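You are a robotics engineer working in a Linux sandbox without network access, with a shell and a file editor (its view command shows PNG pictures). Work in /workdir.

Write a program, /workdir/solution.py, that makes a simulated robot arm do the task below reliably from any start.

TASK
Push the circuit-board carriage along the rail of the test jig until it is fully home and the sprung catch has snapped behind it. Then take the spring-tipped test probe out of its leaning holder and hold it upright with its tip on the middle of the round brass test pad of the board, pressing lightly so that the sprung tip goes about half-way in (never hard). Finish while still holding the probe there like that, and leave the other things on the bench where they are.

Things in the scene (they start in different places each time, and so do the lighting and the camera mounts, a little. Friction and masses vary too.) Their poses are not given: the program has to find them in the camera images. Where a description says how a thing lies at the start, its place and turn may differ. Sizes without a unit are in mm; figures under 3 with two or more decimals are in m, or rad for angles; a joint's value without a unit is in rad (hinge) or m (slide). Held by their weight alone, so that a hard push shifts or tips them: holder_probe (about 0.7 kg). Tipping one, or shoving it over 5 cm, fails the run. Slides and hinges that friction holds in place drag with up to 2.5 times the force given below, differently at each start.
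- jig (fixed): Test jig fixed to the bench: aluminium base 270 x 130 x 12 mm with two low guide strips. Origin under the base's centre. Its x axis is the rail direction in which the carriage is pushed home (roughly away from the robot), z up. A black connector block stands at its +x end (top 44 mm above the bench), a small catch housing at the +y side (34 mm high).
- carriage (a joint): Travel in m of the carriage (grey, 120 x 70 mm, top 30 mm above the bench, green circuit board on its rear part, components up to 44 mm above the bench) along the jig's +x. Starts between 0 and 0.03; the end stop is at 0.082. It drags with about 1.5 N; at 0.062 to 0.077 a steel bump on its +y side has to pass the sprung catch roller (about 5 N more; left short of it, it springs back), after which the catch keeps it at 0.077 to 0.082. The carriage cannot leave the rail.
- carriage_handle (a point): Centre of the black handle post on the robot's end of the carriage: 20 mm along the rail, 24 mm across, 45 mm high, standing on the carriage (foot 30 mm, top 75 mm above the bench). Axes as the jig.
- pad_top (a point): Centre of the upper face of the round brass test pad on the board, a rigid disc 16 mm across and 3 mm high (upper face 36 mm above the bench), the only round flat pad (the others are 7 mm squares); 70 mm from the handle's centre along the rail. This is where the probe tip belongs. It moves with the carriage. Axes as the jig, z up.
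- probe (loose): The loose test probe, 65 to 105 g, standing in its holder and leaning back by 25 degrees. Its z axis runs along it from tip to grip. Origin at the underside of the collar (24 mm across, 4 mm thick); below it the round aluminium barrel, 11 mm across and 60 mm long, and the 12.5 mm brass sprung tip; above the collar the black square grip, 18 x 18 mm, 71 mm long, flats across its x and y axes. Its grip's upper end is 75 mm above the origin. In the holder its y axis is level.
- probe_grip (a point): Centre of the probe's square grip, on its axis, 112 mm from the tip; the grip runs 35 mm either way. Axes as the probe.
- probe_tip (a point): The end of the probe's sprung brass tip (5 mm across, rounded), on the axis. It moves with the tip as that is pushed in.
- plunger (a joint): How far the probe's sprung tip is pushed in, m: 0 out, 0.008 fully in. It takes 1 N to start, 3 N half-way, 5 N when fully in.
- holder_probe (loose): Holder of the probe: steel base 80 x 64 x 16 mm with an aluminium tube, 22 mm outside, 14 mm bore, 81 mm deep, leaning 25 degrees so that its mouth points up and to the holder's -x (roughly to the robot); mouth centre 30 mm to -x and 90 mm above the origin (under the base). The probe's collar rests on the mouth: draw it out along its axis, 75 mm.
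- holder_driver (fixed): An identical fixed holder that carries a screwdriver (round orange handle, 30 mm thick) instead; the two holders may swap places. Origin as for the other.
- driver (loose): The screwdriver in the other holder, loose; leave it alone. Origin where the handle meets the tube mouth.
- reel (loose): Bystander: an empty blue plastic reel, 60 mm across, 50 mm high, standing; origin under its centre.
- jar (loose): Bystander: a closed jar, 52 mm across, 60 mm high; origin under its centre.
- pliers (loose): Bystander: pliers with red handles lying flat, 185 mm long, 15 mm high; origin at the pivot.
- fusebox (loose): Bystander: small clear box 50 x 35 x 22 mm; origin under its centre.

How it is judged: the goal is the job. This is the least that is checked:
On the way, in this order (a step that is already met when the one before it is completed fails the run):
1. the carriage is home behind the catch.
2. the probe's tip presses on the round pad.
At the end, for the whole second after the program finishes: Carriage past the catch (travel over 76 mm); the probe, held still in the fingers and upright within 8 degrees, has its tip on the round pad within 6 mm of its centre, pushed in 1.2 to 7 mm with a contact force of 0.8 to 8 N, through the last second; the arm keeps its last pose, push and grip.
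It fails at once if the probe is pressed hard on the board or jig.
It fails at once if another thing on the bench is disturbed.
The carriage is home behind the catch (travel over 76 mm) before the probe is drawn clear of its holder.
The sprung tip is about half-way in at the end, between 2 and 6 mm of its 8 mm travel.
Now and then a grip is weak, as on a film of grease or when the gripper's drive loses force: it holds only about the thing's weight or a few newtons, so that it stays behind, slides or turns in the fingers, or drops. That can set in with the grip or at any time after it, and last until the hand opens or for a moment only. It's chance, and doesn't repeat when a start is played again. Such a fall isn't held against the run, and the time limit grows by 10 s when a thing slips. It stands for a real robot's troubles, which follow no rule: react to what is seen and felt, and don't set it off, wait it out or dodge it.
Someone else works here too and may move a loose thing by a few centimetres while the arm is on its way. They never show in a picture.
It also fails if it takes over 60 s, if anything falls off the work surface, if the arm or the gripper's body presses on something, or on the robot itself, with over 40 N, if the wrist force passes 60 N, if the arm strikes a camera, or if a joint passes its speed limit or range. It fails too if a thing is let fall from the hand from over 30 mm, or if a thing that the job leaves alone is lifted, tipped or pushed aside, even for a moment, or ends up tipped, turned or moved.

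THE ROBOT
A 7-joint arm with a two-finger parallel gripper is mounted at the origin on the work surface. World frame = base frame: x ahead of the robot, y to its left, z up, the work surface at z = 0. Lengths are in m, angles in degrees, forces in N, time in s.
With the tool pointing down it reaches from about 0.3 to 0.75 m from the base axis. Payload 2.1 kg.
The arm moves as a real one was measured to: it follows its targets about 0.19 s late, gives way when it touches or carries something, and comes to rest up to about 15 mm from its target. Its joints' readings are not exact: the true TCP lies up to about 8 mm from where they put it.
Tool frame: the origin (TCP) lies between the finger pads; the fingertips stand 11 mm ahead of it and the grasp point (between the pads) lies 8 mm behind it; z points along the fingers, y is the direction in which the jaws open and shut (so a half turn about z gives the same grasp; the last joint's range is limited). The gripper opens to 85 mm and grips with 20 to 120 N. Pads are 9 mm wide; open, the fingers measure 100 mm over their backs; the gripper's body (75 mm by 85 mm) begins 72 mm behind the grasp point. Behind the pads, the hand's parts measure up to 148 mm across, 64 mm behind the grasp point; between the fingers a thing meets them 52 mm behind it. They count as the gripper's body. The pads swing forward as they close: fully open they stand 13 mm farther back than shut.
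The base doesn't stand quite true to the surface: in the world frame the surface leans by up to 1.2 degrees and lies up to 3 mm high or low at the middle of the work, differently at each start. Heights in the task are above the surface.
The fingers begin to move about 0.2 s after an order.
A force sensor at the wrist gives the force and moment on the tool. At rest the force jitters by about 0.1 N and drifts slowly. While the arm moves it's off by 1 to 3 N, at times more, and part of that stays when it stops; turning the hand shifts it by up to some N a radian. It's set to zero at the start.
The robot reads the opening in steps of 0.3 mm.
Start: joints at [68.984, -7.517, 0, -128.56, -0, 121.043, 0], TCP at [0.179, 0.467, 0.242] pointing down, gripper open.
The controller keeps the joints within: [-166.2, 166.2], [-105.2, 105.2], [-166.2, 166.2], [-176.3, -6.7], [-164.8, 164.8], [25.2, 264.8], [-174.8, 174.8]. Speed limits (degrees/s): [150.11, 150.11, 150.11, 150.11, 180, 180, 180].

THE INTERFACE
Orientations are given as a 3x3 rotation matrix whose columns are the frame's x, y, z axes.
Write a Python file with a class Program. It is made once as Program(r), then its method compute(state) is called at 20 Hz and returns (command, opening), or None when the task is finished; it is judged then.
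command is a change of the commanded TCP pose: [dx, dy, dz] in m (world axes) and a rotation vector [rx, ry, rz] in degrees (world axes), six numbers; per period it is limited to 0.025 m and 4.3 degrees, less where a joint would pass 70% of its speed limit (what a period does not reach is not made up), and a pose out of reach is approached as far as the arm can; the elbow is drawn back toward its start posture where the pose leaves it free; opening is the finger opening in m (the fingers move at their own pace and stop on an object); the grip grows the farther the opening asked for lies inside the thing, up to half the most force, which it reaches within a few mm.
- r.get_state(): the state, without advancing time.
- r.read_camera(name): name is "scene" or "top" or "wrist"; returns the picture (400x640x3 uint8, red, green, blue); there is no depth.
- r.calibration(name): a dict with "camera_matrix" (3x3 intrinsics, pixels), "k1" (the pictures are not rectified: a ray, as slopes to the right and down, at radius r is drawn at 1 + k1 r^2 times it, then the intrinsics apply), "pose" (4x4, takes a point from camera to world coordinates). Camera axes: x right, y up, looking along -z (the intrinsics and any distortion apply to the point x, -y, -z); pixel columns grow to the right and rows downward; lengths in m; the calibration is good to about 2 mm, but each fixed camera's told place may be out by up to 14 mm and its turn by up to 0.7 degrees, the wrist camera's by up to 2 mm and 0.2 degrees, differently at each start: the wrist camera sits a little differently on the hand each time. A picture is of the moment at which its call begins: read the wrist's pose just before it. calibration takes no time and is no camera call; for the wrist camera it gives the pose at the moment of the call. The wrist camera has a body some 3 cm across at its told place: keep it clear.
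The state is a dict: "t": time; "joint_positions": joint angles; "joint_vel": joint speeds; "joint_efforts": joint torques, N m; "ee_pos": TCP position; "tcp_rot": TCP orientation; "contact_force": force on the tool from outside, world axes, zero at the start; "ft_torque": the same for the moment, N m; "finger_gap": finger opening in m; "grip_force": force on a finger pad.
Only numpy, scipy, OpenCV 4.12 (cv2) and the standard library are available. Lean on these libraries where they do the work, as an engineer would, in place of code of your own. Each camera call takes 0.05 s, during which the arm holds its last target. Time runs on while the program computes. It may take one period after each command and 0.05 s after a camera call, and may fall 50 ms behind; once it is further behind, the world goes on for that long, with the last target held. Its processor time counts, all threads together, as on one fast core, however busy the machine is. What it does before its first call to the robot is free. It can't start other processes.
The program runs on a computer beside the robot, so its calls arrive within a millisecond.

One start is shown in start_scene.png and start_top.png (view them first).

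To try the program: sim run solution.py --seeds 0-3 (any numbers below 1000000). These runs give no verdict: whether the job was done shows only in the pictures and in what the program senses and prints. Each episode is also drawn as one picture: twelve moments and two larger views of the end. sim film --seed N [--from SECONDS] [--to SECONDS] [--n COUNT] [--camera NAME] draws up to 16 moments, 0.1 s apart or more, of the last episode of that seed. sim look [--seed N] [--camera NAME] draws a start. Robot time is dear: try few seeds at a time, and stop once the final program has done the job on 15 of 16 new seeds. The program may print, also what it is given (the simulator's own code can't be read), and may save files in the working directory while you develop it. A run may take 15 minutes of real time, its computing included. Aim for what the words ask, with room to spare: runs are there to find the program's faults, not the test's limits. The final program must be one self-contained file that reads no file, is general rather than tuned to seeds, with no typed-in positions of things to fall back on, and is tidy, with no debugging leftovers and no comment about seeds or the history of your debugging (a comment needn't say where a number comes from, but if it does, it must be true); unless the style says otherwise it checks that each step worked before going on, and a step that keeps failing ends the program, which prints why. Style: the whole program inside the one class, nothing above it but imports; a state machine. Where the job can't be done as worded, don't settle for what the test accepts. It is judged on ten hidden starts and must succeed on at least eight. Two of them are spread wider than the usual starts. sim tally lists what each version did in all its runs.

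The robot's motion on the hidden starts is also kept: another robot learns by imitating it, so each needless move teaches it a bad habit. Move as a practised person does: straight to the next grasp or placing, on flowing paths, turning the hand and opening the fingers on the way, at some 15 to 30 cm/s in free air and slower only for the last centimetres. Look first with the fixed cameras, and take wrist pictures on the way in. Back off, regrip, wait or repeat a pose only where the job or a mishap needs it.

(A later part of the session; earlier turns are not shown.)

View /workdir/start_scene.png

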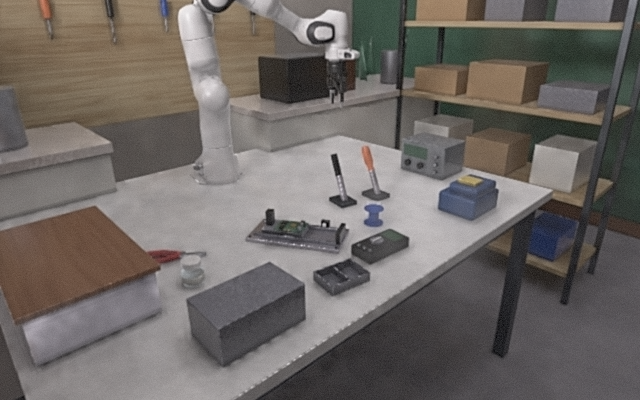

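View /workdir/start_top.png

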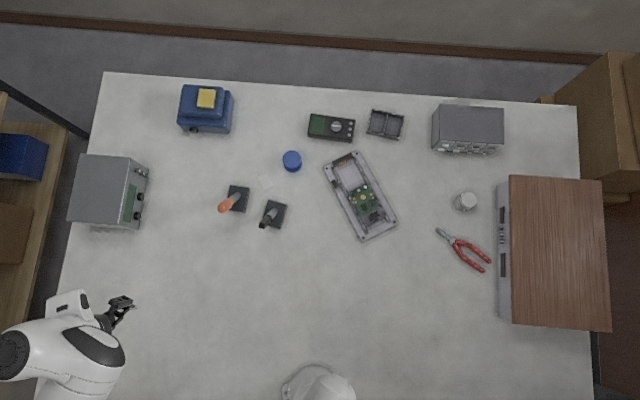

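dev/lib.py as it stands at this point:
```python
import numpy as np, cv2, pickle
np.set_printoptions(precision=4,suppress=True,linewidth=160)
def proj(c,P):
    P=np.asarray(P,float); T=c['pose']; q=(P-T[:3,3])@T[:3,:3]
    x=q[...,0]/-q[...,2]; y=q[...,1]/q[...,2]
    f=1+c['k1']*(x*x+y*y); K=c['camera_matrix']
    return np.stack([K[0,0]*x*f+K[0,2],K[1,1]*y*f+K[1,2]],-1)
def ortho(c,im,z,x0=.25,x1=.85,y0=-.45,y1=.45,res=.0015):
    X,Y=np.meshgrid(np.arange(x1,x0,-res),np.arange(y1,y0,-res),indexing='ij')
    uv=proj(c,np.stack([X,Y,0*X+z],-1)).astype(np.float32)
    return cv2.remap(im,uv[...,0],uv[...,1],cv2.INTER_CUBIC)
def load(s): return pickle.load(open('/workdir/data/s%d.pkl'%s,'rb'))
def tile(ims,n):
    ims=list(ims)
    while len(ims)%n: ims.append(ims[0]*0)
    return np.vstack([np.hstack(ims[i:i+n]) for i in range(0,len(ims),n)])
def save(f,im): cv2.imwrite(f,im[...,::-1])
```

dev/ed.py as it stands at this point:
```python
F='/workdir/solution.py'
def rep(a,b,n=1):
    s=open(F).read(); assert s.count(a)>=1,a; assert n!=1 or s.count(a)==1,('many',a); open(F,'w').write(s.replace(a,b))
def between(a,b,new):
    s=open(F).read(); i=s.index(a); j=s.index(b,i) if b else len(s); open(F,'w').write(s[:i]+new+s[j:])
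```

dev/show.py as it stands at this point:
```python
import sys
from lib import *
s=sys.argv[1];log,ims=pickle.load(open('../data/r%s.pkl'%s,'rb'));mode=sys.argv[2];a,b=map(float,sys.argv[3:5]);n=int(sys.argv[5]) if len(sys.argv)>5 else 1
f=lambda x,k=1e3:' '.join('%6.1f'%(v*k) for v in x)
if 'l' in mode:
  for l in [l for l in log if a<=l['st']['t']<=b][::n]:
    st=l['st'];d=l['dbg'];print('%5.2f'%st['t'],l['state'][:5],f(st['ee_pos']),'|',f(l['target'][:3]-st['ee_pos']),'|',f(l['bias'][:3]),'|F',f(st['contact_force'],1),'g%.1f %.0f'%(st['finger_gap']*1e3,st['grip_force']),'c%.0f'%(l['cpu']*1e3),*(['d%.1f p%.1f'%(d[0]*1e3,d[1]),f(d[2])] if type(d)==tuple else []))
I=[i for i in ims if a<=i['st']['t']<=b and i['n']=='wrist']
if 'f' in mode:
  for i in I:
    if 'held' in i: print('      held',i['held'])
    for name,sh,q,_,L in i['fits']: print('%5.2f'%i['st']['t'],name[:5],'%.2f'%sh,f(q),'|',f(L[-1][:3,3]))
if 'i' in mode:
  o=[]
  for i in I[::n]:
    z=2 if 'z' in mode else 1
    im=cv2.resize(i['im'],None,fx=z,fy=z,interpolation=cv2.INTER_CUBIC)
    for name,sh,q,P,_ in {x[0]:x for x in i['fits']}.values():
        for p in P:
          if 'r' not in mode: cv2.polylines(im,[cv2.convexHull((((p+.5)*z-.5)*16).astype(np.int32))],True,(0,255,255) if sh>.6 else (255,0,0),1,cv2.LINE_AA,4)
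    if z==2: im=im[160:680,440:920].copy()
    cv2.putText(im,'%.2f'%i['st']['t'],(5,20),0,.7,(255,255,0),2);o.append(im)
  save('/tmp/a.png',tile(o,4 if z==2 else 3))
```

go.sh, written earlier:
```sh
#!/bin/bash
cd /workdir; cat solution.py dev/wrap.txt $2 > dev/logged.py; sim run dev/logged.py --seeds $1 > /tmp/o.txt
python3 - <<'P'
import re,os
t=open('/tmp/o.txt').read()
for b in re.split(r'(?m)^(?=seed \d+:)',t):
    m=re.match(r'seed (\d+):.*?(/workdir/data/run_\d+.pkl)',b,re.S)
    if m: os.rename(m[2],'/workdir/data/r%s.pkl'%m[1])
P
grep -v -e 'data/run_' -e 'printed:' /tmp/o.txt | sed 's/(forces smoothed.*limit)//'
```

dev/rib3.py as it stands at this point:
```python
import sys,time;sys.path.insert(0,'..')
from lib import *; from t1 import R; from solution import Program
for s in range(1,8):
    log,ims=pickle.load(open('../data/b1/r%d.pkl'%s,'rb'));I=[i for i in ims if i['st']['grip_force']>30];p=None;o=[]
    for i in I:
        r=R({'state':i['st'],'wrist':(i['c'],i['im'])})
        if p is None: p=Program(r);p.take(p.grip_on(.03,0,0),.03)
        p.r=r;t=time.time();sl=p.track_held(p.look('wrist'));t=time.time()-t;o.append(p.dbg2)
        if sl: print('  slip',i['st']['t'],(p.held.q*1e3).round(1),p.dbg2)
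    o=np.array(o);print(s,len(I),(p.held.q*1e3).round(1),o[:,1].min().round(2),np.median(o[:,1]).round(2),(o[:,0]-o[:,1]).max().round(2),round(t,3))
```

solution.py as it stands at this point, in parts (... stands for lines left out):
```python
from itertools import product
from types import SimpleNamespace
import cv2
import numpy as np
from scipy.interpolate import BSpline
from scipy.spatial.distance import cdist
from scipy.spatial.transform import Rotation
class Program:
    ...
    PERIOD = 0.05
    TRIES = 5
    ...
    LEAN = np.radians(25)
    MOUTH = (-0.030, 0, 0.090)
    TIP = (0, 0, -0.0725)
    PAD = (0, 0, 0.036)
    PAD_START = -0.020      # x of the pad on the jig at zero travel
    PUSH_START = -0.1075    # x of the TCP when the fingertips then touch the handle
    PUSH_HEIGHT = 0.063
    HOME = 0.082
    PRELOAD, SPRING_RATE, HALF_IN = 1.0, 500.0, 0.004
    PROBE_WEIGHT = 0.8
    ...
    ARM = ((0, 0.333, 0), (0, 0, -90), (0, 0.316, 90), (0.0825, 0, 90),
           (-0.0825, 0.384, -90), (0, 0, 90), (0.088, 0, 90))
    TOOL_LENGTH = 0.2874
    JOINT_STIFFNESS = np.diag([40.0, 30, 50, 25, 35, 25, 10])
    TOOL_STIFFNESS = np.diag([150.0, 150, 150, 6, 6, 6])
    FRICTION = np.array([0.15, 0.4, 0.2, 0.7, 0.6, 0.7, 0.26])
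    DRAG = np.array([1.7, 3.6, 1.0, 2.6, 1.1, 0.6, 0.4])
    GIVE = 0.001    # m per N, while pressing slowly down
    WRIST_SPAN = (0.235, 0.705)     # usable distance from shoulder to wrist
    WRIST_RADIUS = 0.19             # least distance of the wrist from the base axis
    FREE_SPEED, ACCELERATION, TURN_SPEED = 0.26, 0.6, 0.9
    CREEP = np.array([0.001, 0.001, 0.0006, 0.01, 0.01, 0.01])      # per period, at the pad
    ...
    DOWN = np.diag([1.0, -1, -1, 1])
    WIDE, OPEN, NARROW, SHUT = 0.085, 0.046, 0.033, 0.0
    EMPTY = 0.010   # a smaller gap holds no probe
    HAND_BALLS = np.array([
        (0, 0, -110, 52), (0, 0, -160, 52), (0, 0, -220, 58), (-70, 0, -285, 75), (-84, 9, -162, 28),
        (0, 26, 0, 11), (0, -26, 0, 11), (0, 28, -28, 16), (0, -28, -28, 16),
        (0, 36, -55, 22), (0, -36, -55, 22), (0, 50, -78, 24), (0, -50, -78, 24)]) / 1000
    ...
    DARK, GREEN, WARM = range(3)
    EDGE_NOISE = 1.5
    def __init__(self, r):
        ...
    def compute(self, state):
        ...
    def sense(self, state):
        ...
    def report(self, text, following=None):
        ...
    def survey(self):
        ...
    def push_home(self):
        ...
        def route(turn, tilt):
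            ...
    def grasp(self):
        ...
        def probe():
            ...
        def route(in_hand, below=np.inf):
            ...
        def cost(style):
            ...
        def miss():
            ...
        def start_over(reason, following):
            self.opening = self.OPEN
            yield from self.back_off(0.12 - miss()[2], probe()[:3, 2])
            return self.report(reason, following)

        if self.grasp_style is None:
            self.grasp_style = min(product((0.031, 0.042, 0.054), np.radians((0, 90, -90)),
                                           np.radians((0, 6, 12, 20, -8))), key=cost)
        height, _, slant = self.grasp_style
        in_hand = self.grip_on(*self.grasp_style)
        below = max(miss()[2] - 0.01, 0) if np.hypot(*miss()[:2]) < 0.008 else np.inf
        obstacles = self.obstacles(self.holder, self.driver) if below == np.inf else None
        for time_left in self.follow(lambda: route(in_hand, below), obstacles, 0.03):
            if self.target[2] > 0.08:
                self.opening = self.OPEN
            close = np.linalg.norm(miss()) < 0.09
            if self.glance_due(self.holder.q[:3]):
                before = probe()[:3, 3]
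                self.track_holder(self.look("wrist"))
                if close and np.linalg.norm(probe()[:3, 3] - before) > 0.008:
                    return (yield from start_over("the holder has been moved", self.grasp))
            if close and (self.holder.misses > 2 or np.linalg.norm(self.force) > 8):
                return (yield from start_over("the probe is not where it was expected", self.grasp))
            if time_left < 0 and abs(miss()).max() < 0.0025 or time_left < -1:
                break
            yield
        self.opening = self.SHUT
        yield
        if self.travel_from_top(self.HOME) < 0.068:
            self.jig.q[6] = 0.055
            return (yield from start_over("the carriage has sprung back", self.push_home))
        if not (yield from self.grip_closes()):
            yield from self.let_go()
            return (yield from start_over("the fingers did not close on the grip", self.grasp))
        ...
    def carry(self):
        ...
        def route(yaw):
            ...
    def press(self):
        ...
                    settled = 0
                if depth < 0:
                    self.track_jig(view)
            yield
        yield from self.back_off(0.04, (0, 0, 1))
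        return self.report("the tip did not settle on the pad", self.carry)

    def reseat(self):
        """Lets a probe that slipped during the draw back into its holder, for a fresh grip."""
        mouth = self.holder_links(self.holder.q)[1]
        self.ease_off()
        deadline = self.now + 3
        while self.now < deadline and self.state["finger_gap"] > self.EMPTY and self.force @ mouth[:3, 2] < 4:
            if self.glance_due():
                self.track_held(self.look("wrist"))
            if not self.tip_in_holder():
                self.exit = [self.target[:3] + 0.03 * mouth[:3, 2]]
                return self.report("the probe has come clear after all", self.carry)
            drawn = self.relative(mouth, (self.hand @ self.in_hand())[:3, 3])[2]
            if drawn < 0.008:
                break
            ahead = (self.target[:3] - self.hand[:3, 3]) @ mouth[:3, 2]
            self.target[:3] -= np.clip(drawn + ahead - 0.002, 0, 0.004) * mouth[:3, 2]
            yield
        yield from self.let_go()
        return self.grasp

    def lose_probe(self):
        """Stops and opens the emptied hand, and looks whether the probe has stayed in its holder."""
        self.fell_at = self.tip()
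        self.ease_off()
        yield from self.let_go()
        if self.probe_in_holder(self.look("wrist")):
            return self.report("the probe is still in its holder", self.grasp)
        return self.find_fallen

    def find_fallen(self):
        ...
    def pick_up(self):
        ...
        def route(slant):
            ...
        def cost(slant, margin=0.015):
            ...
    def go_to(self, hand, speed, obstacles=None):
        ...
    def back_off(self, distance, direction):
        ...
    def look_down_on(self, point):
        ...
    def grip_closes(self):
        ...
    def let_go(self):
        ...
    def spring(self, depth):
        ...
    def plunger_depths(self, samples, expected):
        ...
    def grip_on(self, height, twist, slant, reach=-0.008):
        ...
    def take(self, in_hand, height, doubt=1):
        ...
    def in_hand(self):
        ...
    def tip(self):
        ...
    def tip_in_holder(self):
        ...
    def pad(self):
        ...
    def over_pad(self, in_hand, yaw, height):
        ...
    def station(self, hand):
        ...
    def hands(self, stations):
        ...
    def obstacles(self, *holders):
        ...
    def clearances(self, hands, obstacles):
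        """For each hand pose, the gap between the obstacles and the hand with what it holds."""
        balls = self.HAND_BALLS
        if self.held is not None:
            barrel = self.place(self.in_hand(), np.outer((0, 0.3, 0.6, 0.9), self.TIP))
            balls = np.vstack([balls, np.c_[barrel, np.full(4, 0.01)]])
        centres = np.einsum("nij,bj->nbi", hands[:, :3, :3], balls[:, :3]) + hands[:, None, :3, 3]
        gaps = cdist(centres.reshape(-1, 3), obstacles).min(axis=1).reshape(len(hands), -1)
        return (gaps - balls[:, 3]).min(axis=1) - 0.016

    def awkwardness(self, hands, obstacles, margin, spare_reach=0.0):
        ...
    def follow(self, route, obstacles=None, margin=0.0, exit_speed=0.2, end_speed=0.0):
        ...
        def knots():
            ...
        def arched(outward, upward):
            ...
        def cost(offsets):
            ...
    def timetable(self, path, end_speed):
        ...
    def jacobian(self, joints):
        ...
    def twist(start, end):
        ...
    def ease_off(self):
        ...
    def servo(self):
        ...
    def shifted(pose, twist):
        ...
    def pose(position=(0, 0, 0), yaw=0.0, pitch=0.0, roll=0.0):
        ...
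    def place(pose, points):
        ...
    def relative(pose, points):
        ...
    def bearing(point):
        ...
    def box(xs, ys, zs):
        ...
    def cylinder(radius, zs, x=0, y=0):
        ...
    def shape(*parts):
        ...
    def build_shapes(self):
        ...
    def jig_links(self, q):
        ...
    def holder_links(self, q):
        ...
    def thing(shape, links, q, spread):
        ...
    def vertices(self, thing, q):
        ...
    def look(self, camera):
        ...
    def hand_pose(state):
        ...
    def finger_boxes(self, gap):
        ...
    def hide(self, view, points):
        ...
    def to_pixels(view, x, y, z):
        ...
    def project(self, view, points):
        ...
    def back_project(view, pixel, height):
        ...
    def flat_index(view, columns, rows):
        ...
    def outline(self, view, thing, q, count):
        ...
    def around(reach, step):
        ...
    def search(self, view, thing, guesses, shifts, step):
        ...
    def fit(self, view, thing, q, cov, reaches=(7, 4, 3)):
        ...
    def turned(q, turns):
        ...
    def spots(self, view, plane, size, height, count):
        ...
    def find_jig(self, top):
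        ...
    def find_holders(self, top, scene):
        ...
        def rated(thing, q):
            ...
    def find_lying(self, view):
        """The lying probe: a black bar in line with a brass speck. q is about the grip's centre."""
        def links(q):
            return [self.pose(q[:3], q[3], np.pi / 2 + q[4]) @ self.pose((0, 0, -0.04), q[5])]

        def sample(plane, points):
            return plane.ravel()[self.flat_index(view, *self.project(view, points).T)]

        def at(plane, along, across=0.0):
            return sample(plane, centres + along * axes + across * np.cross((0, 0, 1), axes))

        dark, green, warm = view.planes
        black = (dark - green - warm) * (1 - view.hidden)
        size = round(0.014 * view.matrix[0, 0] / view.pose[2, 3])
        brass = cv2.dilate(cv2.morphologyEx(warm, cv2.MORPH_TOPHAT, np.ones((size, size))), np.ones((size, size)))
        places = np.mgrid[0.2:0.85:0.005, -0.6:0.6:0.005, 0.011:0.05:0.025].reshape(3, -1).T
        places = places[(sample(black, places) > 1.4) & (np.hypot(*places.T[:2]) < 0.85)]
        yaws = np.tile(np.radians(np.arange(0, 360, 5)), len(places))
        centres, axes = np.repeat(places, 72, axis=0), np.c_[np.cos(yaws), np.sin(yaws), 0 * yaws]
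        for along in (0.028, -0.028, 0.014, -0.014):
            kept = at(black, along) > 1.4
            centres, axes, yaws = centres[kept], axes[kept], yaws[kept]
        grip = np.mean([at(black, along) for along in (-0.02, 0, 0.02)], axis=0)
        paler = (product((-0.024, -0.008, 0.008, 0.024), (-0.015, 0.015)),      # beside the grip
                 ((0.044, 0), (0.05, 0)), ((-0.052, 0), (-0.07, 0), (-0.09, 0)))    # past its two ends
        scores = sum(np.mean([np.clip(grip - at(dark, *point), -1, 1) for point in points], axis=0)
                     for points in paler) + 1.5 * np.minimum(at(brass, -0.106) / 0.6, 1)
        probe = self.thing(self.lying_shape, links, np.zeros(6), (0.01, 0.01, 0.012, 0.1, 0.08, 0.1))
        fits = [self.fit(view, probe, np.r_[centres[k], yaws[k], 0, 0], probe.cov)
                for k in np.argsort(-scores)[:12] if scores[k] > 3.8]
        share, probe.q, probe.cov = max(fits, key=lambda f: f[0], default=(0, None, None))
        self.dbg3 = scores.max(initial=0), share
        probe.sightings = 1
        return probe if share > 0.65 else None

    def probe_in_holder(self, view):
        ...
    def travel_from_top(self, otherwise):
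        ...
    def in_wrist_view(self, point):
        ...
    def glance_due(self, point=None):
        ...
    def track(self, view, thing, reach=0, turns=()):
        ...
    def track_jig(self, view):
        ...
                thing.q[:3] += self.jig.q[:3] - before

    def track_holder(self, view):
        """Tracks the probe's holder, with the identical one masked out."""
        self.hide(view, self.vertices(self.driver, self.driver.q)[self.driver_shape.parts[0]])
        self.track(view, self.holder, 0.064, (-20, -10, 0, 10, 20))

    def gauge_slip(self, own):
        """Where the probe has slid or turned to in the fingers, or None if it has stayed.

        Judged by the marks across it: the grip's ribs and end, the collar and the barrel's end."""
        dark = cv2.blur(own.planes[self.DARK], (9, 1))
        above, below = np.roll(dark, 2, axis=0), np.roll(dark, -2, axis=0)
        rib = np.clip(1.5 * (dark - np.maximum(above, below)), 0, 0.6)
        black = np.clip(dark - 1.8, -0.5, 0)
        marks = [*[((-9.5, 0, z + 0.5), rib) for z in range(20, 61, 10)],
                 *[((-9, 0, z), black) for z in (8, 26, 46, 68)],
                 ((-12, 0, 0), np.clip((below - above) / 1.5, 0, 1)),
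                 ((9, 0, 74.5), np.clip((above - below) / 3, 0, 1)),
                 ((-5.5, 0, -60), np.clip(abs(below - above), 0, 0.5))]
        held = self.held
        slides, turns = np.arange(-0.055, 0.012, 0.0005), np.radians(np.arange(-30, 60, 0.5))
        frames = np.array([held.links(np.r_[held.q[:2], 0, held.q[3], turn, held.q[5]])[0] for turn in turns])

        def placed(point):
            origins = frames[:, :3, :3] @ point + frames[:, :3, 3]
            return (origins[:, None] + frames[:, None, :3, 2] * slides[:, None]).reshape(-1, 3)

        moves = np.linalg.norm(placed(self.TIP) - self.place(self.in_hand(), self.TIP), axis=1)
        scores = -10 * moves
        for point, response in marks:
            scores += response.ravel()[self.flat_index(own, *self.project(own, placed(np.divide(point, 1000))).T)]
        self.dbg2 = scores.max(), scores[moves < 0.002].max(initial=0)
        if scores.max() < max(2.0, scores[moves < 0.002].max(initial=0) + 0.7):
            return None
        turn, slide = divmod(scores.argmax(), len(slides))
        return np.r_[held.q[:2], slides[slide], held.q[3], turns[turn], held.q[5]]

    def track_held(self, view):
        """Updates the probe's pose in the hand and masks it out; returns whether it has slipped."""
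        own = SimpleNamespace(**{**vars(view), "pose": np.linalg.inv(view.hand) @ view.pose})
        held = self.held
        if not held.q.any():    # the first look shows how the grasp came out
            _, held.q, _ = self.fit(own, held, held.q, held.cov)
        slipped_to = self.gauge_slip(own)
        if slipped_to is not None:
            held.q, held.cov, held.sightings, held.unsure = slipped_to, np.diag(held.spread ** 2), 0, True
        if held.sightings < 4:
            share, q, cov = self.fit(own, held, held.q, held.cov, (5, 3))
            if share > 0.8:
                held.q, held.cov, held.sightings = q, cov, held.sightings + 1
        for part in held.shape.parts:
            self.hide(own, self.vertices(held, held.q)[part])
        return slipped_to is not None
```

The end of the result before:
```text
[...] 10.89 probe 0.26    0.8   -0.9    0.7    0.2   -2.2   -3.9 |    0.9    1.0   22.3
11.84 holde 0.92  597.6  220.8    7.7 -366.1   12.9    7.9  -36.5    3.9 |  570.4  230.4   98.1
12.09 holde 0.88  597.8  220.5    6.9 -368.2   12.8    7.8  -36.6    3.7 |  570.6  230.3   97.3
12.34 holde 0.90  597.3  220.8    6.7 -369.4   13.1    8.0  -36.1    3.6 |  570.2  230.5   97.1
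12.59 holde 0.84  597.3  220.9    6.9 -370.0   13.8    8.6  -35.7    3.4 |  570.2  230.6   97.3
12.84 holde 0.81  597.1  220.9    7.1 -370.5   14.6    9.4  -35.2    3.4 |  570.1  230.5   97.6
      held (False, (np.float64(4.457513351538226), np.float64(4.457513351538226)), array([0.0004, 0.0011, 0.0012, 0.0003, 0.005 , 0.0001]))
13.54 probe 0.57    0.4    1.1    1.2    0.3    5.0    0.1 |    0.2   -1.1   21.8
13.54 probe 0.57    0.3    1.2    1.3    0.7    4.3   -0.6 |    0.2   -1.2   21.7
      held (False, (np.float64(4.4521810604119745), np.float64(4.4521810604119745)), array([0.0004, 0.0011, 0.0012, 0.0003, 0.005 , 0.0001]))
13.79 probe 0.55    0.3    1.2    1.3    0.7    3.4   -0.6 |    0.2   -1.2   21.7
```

```bash
cd /workdir/dev; cp ../data/r18.pkl ../data/A18.pkl; python3 - <<'E'
from lib import *
log,ims=pickle.load(open('../data/r18.pkl','rb'))
save('/tmp/a.png',np.hstack([cv2.resize((255*(i['im'][130:400,270:410]/255)**.6).astype(np.uint8),None,fx=3,fy=3,interpolation=cv2.INTER_CUBIC) for i in ims if 10.3<i['st']['t']<11 or 12.8<i['st']['t']<12.9]))
E
```

View /tmp/a.png

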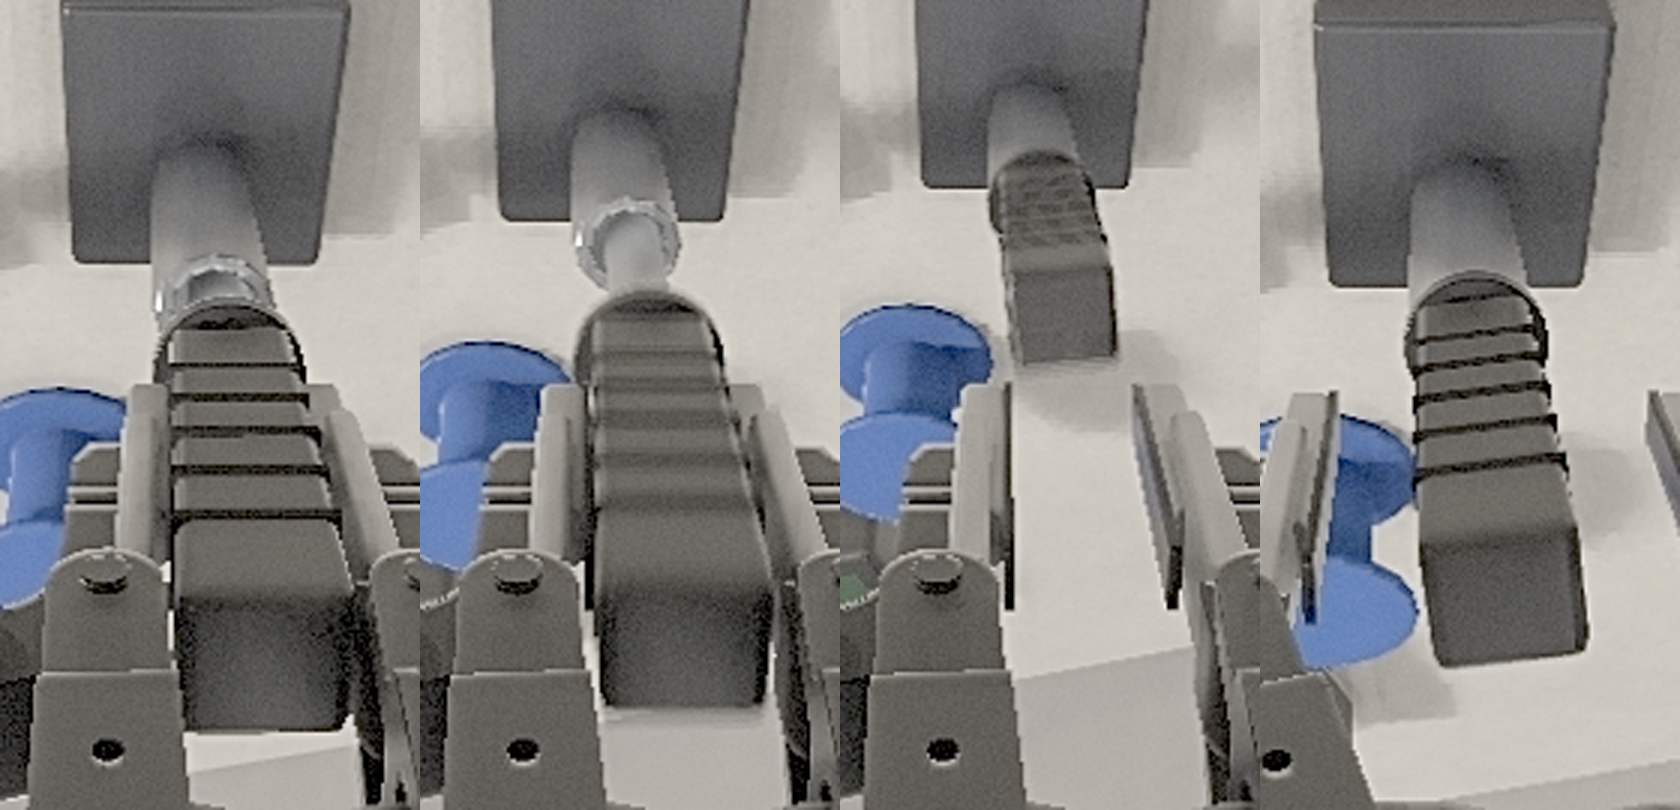

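```bash
cd /workdir/dev; python3 - <<'E'
from ed import *
rep("max(2.0, scores","max(1.6, scores");rep("share > 0.65 else","share > 0.8 else")
rep("        self.fell_at = self.tip()\n        self.ease_off()\n","        self.fell_at = self.tip()\n")
rep("np.argsort(-scores)[:12]","np.argsort(-scores)[:24]")
E
cat > hC.txt <<'E'
    def hook(s,o):
        if o is not None and s.running.__name__=='carry' and s.entries['carry']==1:
            if not hasattr(s,'t0') and s.relative(s.holder_links(s.holder.q)[1],s.tip())[2]>-.066 and s.now==s.last_look: s.t0=s.now
            if hasattr(s,'t0') and s.now<s.t0+.07: return o[0],.0182
        return o
E
cat > hE.txt <<'E'
    def hook(s,o):
        if o is not None and s.running.__name__=='press':
            if not hasattr(s,'w'): s.w=.0165
            s.w+=np.clip((s.state['grip_force']-.7)*6e-6,-1e-5,6e-5)
            return o[0],s.w
        return o
E
./go.sh 21 dev/hC.txt; ./go.sh 22 dev/h1.txt; ./go.sh 23 dev/hE.txt;  python3 show.py 23 l 13.5 30 4
```

```text
seed 21: ran (24.87 s, 0.28 s of it while the program computed)
  peaks : {'wrist_N': 19.89, 'joint_speed': 0.33}
      6.0 s: the carriage is at its end stop
      take [ 0.  0. 23.] [ 0.  0. -1.] [0.031 0.    0.   ] (0.48535430431365967, 0.08) J [   2.    9.    6. -140.   12.  172.  -22.]
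      9.6 s: the probe is gripped
    10.62 slip [  1.2   1.6 -36.5  -0.1   8.7   1.6] 58.55873173377404
     10.6 s: the probe slips while it is drawn
     12.3 s: the holder has been moved 
     16.3 s: the fingers did not close on the grip
     19.9 s: the fingers did not close on the grip
     23.6 s: the fingers did not close on the grip
     23.6 s: giving up: step 'grasp' has been tried 5 times
seed 21 drawn, picture: /workdir/pics/film_53_21.png
1 run
seed 22: ran (13.7 s, 0.35 s of it while the program computed)
  peaks : {'wrist_N': 21.53, 'joint_speed': 0.52}
      5.9 s: the carriage is at its end stop
      take [ 0.  0. 23.] [ 0.  0. -1.] [0.031 0.    0.   ] (0.48078542947769165, 0.08) J [  24.   11.   16. -133.  -51.  154.   85.]
     10.6 s: the probe is gripped
    Traceback (most recent call last):
      File "/workdir/dev/logged.py", line 1066, in compute
        try: o=s.hook(super().compute(st))
               ~~~~~~^^^^^^^^^^^^^^^^^^^^^
      File "/workdir/dev/logged.py", line 1086, in hook
        if not hasattr(s,'t0') and d<DIST and not s.tip_in_holder(.03): s.t0=s.now
                                                  ~~~~~~~~~~~~~~~^^^^^
    TypeError: Program.tip_in_holder() takes 1 positional argument but 2 were given
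    
seed 22 drawn, picture: /workdir/pics/film_54_22.png
1 run
seed 23: ran (19.67 s, 0.27 s of it while the program computed)
  peaks : {'wrist_N': 23.18, 'joint_speed': 0.55}
      6.0 s: the carriage is at its end stop
      take [ 0.  0. 23.] [ 0.  0. -1.] [0.031 0.    0.   ] (0.49603456258773804, 0.08) J [  12.   14.    3. -132.  -28.  169.   32.]
      9.9 s: the probe is gripped
    15.67 slip [ 1.8  1.6  4.5 -0.1 -8.7  2.8] 0.41942888405174017
    16.17 slip [ 1.8  1.6  9.  -0.1 43.6  2.8] 0.5794914238049387
     18.4 s: done: tip 4.1 mm in, 3.1 N, 0.1 mm from the pad's centre, lean 0.0 deg, carriage at 81 mm | vision 0.4 [ 1.8  1.6  9.  -0.1 43.6  2.8]
seed 23 drawn, picture: /workdir/pics/film_55_23.png
1 run
13.52 carry  625.9 -211.4  159.3 |    0.9   -1.4   -5.0 |    4.7    2.2   -7.4 |F   -0.1   -0.9   -0.9 g16.6 58 c0
13.77 press  626.3 -211.4  153.1 |    0.6   -1.1   -3.1 |    5.1    1.7   -7.3 |F   -0.4   -0.3   -1.5 g16.6 58 c2
14.02 press  627.4 -210.0  148.8 |   -0.5   -2.5   -1.3 |    5.0    0.3   -7.1 |F   -0.1   -0.5   -0.6 g16.6 58 c0
14.27 press  627.4 -210.9  147.1 |   -0.4   -1.6   -2.0 |    4.7   -0.9   -7.1 |F   -0.4   -0.3   -1.4 g16.9 42 c0
14.52 press  627.3 -211.3  144.8 |   -0.3   -1.2   -2.1 |    4.5   -1.7   -7.1 |F   -0.2   -0.3   -0.6 g17.3 34 c6
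14.77 press  627.2 -212.0  142.3 |   -0.1   -0.5   -2.0 |    4.3   -2.2   -7.1 |F   -0.3   -0.4   -1.6 g17.6 25 c0
15.02 press  627.2 -212.2  140.3 |   -0.2   -0.3   -2.4 |    4.2   -2.4   -7.1 |F   -0.2   -0.4    0.6 g17.6 16 c0
15.27 press  627.2 -212.1  138.9 |   -0.2   -0.4   -1.0 |    4.1   -2.6   -7.4 |F   -0.4   -0.2    1.2 g17.9 7 c2
15.52 press  627.3 -212.2  138.5 |   -0.2   -0.3   -0.6 |    4.0   -2.9   -7.8 |F   -0.2    0.1    1.0 g17.9 0 c0
15.77 press  627.0 -212.5  136.7 |    0.1   -0.0   -0.4 |    4.0   -2.9   -7.5 |F   -0.5    0.0    0.3 g17.9 0 c2
16.02 press  629.9 -213.5  135.5 |   -2.8    1.0   -1.5 |    2.8   -2.5   -7.3 |F    0.1   -0.3    0.3 g17.9 0 c2
16.27 press  628.4 -213.0  132.7 |   -0.9    0.4    0.5 |    1.8   -2.1   -6.9 |F   -0.1   -0.5    1.3 g17.9 1 c2
16.52 press  630.1 -213.6  133.9 |   -2.6    0.9   -3.0 |    0.3   -1.5   -7.0 |F   -0.3   -0.8    0.9 g17.9 1 c3
16.77 press  627.0 -212.3  131.4 |    0.5   -0.4   -1.2 |    0.1   -1.5   -7.5 |F    0.2   -0.7    1.7 g17.9 1 c1
17.02 press  628.4 -212.9  130.9 |   -0.8    0.2   -0.7 |   -0.2   -1.5   -7.9 |F   -0.3   -0.1    2.5 g17.9 1 c3
17.27 press  628.3 -212.9  130.8 |   -0.8    0.2    0.0 |   -0.7   -1.4   -8.3 |F   -0.3   -0.2    2.6 g17.9 1 c3
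17.52 press  628.4 -212.9  131.2 |   -0.8    0.2    0.0 |   -1.2   -1.3   -8.4 |F   -0.4   -0.3    2.1 g18.3 1 c0
17.77 press  628.4 -213.0  131.5 |   -0.9    0.3    0.3 |   -1.8   -1.1   -8.5 |F   -0.2   -0.1    2.2 g18.3 1 c0
18.02 press  627.9 -212.7  131.9 |   -0.4    0.1   -0.1 |   -2.2   -1.0   -8.6 |F   -0.2   -0.2    1.9 g18.3 1 c0
18.27 press  627.6 -212.7  131.9 |   -0.1    0.0    0.0 |   -2.3   -1.0   -8.6 |F   -0.4   -0.4    1.8 g18.3 1 c1
```

```bash
cd /workdir/dev; sed -i 's/not s.tip_in_holder(.03)/np.linalg.norm(s.tip()-s.holder_links(s.holder.q)[1][:3,3])>.08/' h_drop.txt h1.txt hB.txt; python3 show.py 23 iz 15.3 18.5 3; cp /tmp/a.png /tmp/b.png; python3 show.py 21 lf 10.4 13.4 2 | cut -c1-170;  python3 show.py 21 iz 10.5 16.5 2
```

View /tmp/a.png

View /tmp/b.png

```text
10.43 carry  559.0   74.2  177.1 |   -9.1   -2.9   17.6 |   -1.6    2.6    4.2 |F   -0.1    0.3    0.4 g18.3 0 c3
10.53 carry  555.2   73.9  187.4 |   -9.1   -4.2   17.5 |   -1.8    2.4    3.9 |F    0.2   -0.7   -1.4 g15.6 59 c1
10.68 resea  547.8   71.9  202.1 |    5.3    1.8  -12.6 |    0.3    0.1   -0.6 |F    0.2    0.0    0.4 g15.6 59 c0
10.78 resea  546.6   70.6  210.4 |    9.5    4.0  -28.2 |    1.2    0.6   -3.5 |F   -0.3   -0.4    2.7 g15.6 59 c0
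10.93 resea  550.6   72.3  197.0 |    8.4    3.2  -22.3 |    1.9    1.0   -6.4 |F   -0.7    0.4    0.3 g15.6 59 c0
11.03 resea  553.1   74.0  179.9 |    8.9    2.4  -12.5 |    2.5    1.2   -6.4 |F   -2.2    0.2    2.5 g15.6 59 c2
11.12 resea  560.8   75.3  176.9 |    1.1    1.1   -9.5 |    2.2    1.2   -6.4 |F    1.1   -0.4    0.3 g15.6 59 c1
11.22 resea  562.2   76.5  167.8 |   -0.2    0.0   -0.4 |    1.9    1.2   -6.4 |F    0.5    0.5   -1.0 g15.6 59 c2
11.32 resea  561.0   76.5  158.5 |    0.9    0.0    9.0 |    2.1    1.2   -4.7 |F    0.4   -0.2   -1.0 g21.6 0 c0
11.43 resea  562.2   76.4  156.0 |   -0.2    0.1   11.5 |    2.2    1.2   -1.9 |F   -0.1    0.2   -1.0 g36.5 0 c1
11.57 grasp  565.7   76.7  160.0 |   -2.4   -0.4    1.2 |   -0.2   -0.0   -0.2 |F    0.0    0.6    0.3 g46.1 0 c0
11.68 grasp  566.9   76.7  161.9 |   -6.8   -1.2    7.7 |   -0.8   -0.1   -0.8 |F    0.5    0.1    0.1 g46.1 0 c0
11.78 grasp  564.9   76.2  161.8 |  -10.3   -2.2   21.7 |   -1.3   -0.1   -1.0 |F    0.6    0.2    0.1 g46.1 0 c0
11.88 grasp  560.8   75.1  165.0 |  -12.4   -2.8   34.2 |   -1.2    0.0   -1.0 |F    0.4   -0.0   -1.6 g46.1 0 c1
11.97 grasp  556.4   73.8  175.8 |  -12.1   -2.6   33.8 |   -1.1    0.1   -1.0 |F   -0.3    0.4   -0.3 g46.1 0 c0
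12.07 grasp  551.4   72.8  191.8 |   -8.9   -2.1   22.6 |   -1.1    0.2   -1.0 |F    0.3    0.9    1.0 g46.1 0 c2
12.18 grasp  546.5   71.8  206.6 |   -4.3   -1.2    8.2 |   -1.2    0.1   -1.0 |F   -0.4    0.5    1.9 g46.1 0 c2
12.28 grasp  542.7   70.9  215.2 |   -0.4   -0.2   -0.4 |   -1.3    0.1   -1.1 |F   -0.9   -0.3    1.2 g46.1 0 c2
12.43 grasp  539.6   69.8  215.9 |    8.1    1.9    2.6 |   -0.5    0.3   -1.8 |F    0.9   -0.2    0.1 g46.1 0 c3
12.53 grasp  538.8   69.5  214.3 |   16.9    3.6    9.6 |    0.4    0.6   -1.7 |F   -0.6   -0.3   -0.2 g46.1 0 c2
12.68 grasp  547.5   71.5  217.9 |   13.6    2.5    7.6 |    0.7    0.7   -1.5 |F   -0.7    0.9    0.4 g46.1 0 c1
12.78 grasp  555.8   73.2  221.9 |    9.3    1.8   -3.4 |    0.5    0.7   -1.3 |F    0.9    1.2    0.4 g46.1 0 c2
12.93 grasp  563.1   74.4  221.0 |   10.1    2.7  -23.0 |    0.7    0.8   -1.2 |F    0.9   -0.0    0.9 g46.1 0 c0
13.03 grasp  565.6   74.8  214.7 |   12.8    3.5  -30.4 |    0.8    0.8   -1.2 |F   -0.2   -0.8    1.0 g46.1 0 c0
13.18 grasp  573.5   76.9  194.0 |   11.7    3.3  -27.4 |    0.9    0.9   -1.1 |F    0.1    0.4    0.3 g46.1 0 c1
13.28 grasp  577.6   78.2  177.5 |   11.6    3.0  -21.2 |    1.2    1.0   -1.0 |F   -1.5   -1.3    0.7 g46.1 0 c1
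      held (True, (np.float64(4.113756352817582), np.float64(0.8371604621260978)), array([ 0.0012,  0.0016, -0.0365, -0.0001,  0.0087,  0.0016]))
10.57 probe 0.37    1.3    1.2  -35.7   -0.2    8.4    2.5 |    0.8   -1.4   58.7
      held (False, (np.float64(4.1582645969465375), np.float64(4.1582645969465375)), array([ 0.0012,  0.0016, -0.0365, -0.0001,  0.0087,  0.0016]))
10.82 probe 0.36    1.2    1.6  -35.3   -0.3   20.7    2.6 |   -0.2   -1.8   58.3
11.47 holde 0.30  617.2   89.4    1.0  315.6   39.2   -5.7   -1.4  -14.1 |  591.9   81.7   92.1
11.47 holde 0.63  640.3   96.5   -0.2  304.2   42.8   -4.1    6.7  -11.8 |  615.2   89.0   91.0
12.32 holde 0.69  640.1   95.8   -0.8  302.8   43.5   -4.7    7.8  -10.5 |  615.1   88.5   90.4
12.57 holde 0.69  640.4   95.9   -0.8  302.4   43.8   -5.5    8.5   -8.9 |  615.4   88.6   90.4
12.82 holde 0.70  639.9   95.4   -1.2  302.5   44.6   -6.5    7.6   -7.8 |  615.0   88.2   90.1
13.07 holde 0.68  639.8   95.4   -1.2  302.5   45.1   -7.1    7.6   -5.9 |  614.9   88.3   90.0
13.32 holde 0.67  639.9   95.8   -0.8  302.5   44.1   -7.3    9.1   -5.5 |  614.9   88.7   90.5
```

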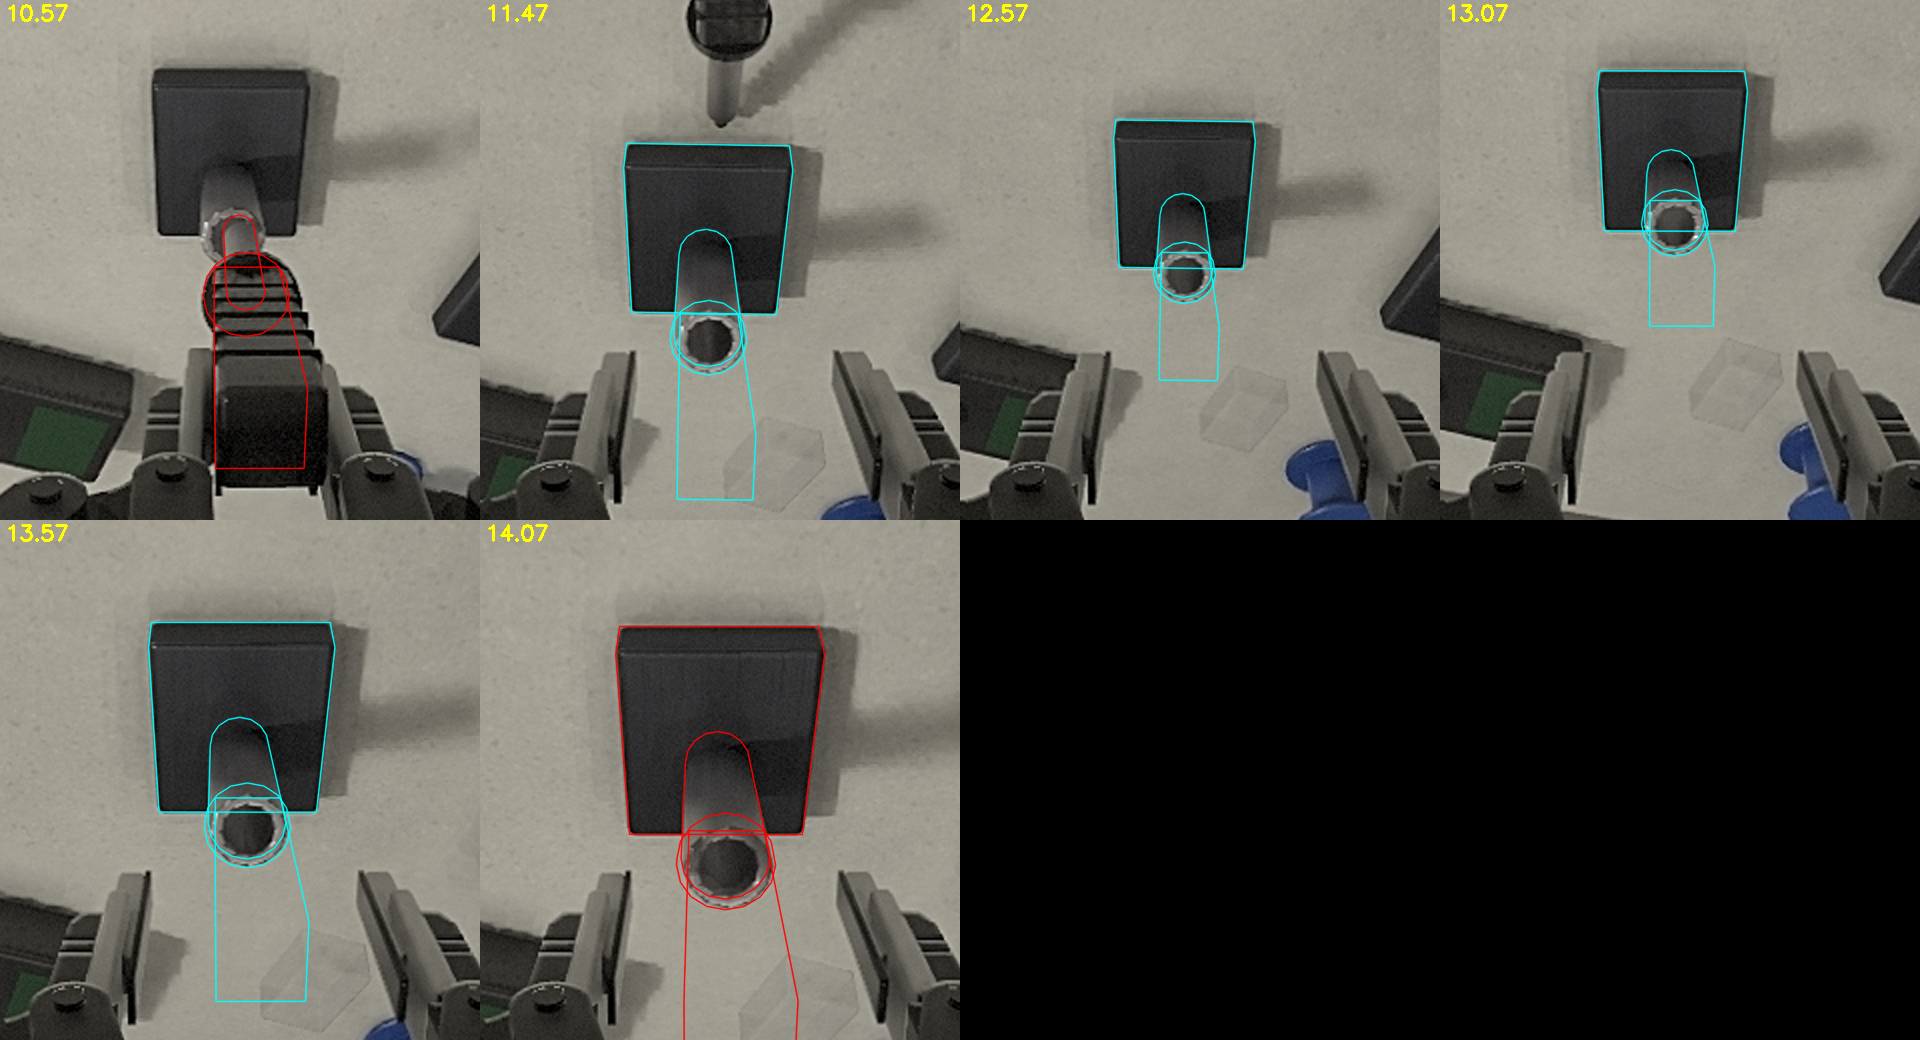

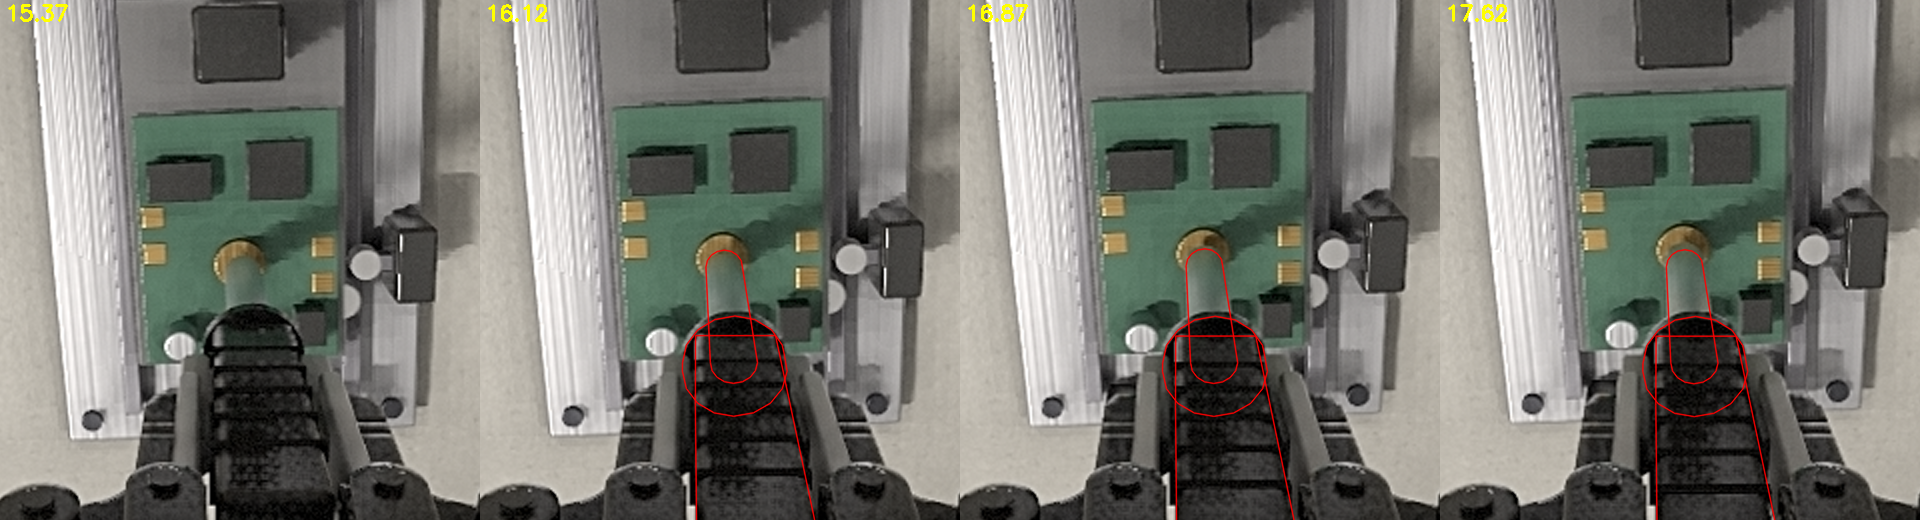

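```bash
cd /workdir/dev; mkdir -p ../data/sl; cp ../data/r{19,21,23}.pkl ../data/sl; python3 - <<'E'
from ed import *
between("    def gauge_slip(","    def track_held(",'''    def gauge_slip(self, own):
        """Where the probe has slid or turned to in the fingers, or None if it has stayed.

        Judged by the marks on it (in mm): the grip's ribs and end, the collar, the barrel's end."""
        dark = cv2.blur(own.planes[self.DARK], (9, 1))
        above, below = np.roll(dark, 2, axis=0), np.roll(dark, -2, axis=0)
        across = cv2.Sobel(own.planes[self.DARK], -1, 1, 0) / 16
        rib, black = np.clip(1.5 * (dark - np.maximum(above, below)), 0, 0.6), np.clip(dark - 1.8, -0.5, 0)
        marks = [*[((-9.5, 0, z + 0.5), rib) for z in range(20, 61, 10)],
                 *[((-9, 0, z), black) for z in (8, 26, 46, 68)],
                 *[((-4, 11.3 * side, 2), np.clip(-side * across, 0, 0.5)) for side in (-1, 1)],
                 ((-12, 0, 0), np.clip((below - above) / 1.5, 0, 1)),
                 ((9, 0, 74.5), np.clip((above - below) / 3, 0, 1)),
                 ((-5.5, 0, -60), np.clip(abs(below - above), 0, 0.5))]
        held, tip = self.held, self.place(self.in_hand(), self.TIP)

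        def best_of(shifts, slides, turns):
            frames = np.array([held.links(np.r_[0, held.q[1], 0, held.q[3], turn, held.q[5]])[0] for turn in turns])
            offsets = np.array(list(product(shifts, [0], slides))) @ frames[:, :3, :3].transpose(0, 2, 1)

            def placed(point):
                return (offsets + (frames[:, :3, :3] @ point + frames[:, :3, 3])[:, None]).reshape(-1, 3)

            moves = np.linalg.norm(placed(self.TIP) - tip, axis=1)
            scores = -10 * moves
            for point, response in marks:
                scores += response.ravel()[self.flat_index(own, *self.project(own, placed(np.divide(point, 1000))).T)]
            turn, shift, slide = np.unravel_index(scores.argmax(), (len(turns), len(shifts), len(slides)))
            q = np.r_[shifts[shift], held.q[1], slides[slide], held.q[3], turns[turn], held.q[5]]
            return q, scores.max(), scores[moves < 0.002].max(initial=0)

        q, best, unmoved = best_of(held.q[:1], np.arange(-0.055, 0.03, 0.0005), np.radians(np.arange(-30, 60, 0.5)))
        if best < max(1.6, unmoved + 0.7):
            return None
        return best_of(np.arange(-0.009, 0.0095, 0.001), q[2] + np.arange(-0.02, 0.02, 0.0006),
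                       q[4] + np.radians(np.arange(-8, 8, 0.5)))[0]

''')
between("    def reseat(","    def lose_probe(",'''    def reseat(self):
        """Stops the draw; a probe that is still well inside the bore goes back for a fresh grip."""
        def drawn():
            return self.relative(mouth, (self.hand @ self.in_hand())[:3, 3])[2]

        mouth, deadline = self.holder_links(self.holder.q)[1], self.now + 3
        axis = mouth[:3, 2]
        while self.speed > 0.02 and self.now < deadline:
            yield
        self.track_held(self.look("wrist"))
        if drawn() > 0.05:
            self.exit = [self.target[:3] + 0.05 * axis]
            return self.report("it is too far out to be put back", self.carry)
        while drawn() > 0.008 and self.force @ axis < 4 and self.now < deadline:
            if self.state["finger_gap"] < self.EMPTY:
                break
            ahead = (self.target[:3] - self.hand[:3, 3]) @ axis
            self.target[:3] -= np.clip(drawn() + ahead - 0.004, 0, 0.003) * axis
            yield
            if self.glance_due():
                self.track_held(self.look("wrist"))
        yield from self.let_go()
        return self.grasp

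''')
rep('''            return (yield from start_over("the fingers did not close on the grip", self.grasp))''','''            self.fell_at = self.holder.q[:3] - (0.06, 0, 0)
            return (yield from start_over("the fingers did not close on the grip", self.lose_probe))''')
rep("        self.fell_at = self.tip()\n","        if self.held is not None:\n            self.fell_at = self.tip()\n")
E
sed -i "s/;o.append(p.dbg2)/;o.append((0,0))/; s/,p.dbg2)/)/; s/for s in range(1,8)/for s in ['b1\/r%d'%k for k in range(1,8)]+['sl\/r19','sl\/r21','sl\/r23','r10','r11','r12','r13','r14','r20']/; s/b1\/r%d.pkl'%s/%s.pkl'%s/; s/i\['st'\]\['grip_force'\]>30/'held' in i or i['st']['grip_force']>30/" rib3.py; python3 rib3.py; sed -i 's/>-.066 and s.now==s.last_look/>-.0715/' hC.txt; ./go.sh 21 dev/hC.txt; ./go.sh 22 dev/h1.txt
```

```text
b1/r1 31 [ 0.6 -0.   1.6  0.3 -5.4 -2.9] 0 0.0 0 0.023
b1/r2 50 [ 0.1  1.5  1.1 -0.3  4.8 -4.6] 0 0.0 0 0.023
b1/r3 50 [-0.7  1.4 -0.2  0.3 -4.7 -5.5] 0 0.0 0 0.021
b1/r4 46 [ 0.6  1.4  1.4 -0.1  2.  -1.4] 0 0.0 0 0.022
b1/r5 37 [  2.    1.8   0.1  -0.5 -12.7  -3.7] 0 0.0 0 0.021
b1/r6 51 [  0.5   2.    1.7   0.7 -14.3  -2.5] 0 0.0 0 0.021
b1/r7 50 [ 0.4  0.9  1.3 -0.2 -5.4 -0.4] 0 0.0 0 0.022
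  slip 13.2 [ -4.2   0.4 -18.9  -0.6  -0.3  -0.7]
sl/r19 35 [ -4.2   0.4 -18.9  -0.6  -0.3  -0.7] 0 0.0 0 0.023
  slip 10.575 [ -7.    1.5 -18.6  -0.1 -34.9   1.7]
sl/r21 6 [ -7.    1.5 -18.6  -0.1 -34.9   1.7] 0 0.0 0 0.025
  slip 15.6167 [ 1.   1.6  5.  -0.  -8.7  3.1]
  slip 16.1167 [ -3.    1.6  16.4  -0.  -26.2   3.1]
  slip 16.6167 [-1.   1.6 12.7 -0.  34.9  3.1]
sl/r23 34 [-1.   1.6 12.7 -0.  34.9  3.1] 0 0.0 0 0.025
r10 28 [ 0.2 -0.1  0.1 -0.1 -3.1 -3.6] 0 0.0 0 0.021
r11 30 [ 1.5  1.9  0.5 -0.2 -1.1 -2.4] 0 0.0 0 0.021
r12 25 [ 0.8  1.1  0.7  0.2 -3.2  0.7] 0 0.0 0 0.024
r13 31 [ 0.5  2.2  0.2  0.1 -7.1 -1. ] 0 0.0 0 0.023
r14 31 [-0.6  1.8  1.3  0.3 -8.1 -0.6] 0 0.0 0 0.02
r20 28 [  2.6   1.2  -2.7  -0.6 -43.4  -3.2] 0 0.0 0 0.02
seed 21: ran (20.14 s, 0.29 s of it while the program computed)
  peaks : {'wrist_N': 19.89, 'joint_speed': 0.46}
      6.0 s: the carriage is at its end stop
      take [ 0.  0. 23.] [ 0.  0. -1.] [0.031 0.    0.   ] (0.4827539920806885, 0.08) J [   2.    9.    6. -140.   12.  172.  -21.]
      9.6 s: the probe is gripped
    10.39 slip [ -6.7   1.9 -23.3  -1.  -69.6  -6.4] 58.61327963259207
     10.4 s: the probe slips while it is drawn
     10.7 s: it is too far out to be put back
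     18.8 s: done: tip 3.6 mm in, 2.7 N, 0.1 mm from the pad's centre, lean 0.0 deg, carriage at 81 mm | vision 9.3 [ -7.4   1.8 -21.7  -2.1 -76.1  -7.8]
seed 21 drawn, picture: /workdir/pics/film_56_21.png
1 run
seed 22: ran (23.7 s, 0.35 s of it while the program computed)
  peaks : {'wrist_N': 20.21, 'joint_speed': 0.52}
      5.7 s: the carriage is at its end stop
      take [ 0.  0. 23.] [ 0.  0. -1.] [0.031 0.    0.   ] (0.4874962270259857, 0.08) J [  24.   11.   16. -133.  -51.  154.   85.]
     10.4 s: the probe is gripped
    11.19 slip [ 1.   1.4 -1.7  0.1 17.5  0.5] 16.87822848558426
     11.2 s: the probe slips while it is drawn
    11.54 slip [ 0.9  1.7 -3.7  0.2 49.  -0.3] 16.853190064430237
     11.5 s: it is too far out to be put back
    19.80 slip [-0.   1.7 -0.5  0.3 61.1 -2.3] 16.86282902956009
    20.30 slip [-0.   1.7  2.3  0.3 87.3 -2.3] 16.93255874442798
    20.80 slip [ -1.    1.7   3.6   0.3 139.6  -2.3] 16.86576343694469
    21.30 slip [ -1.    1.7   3.9   0.3 165.8  -2.3] 16.99690304521937
     22.4 s: done: tip 4.4 mm in, 3.2 N, 0.2 mm from the pad's centre, lean 0.2 deg, carriage at 80 mm | vision 3.5 [ -1.    1.7   3.9   0.3 165.8  -2.3]
seed 22 drawn, picture: /workdir/pics/film_57_22.png
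1 run
```

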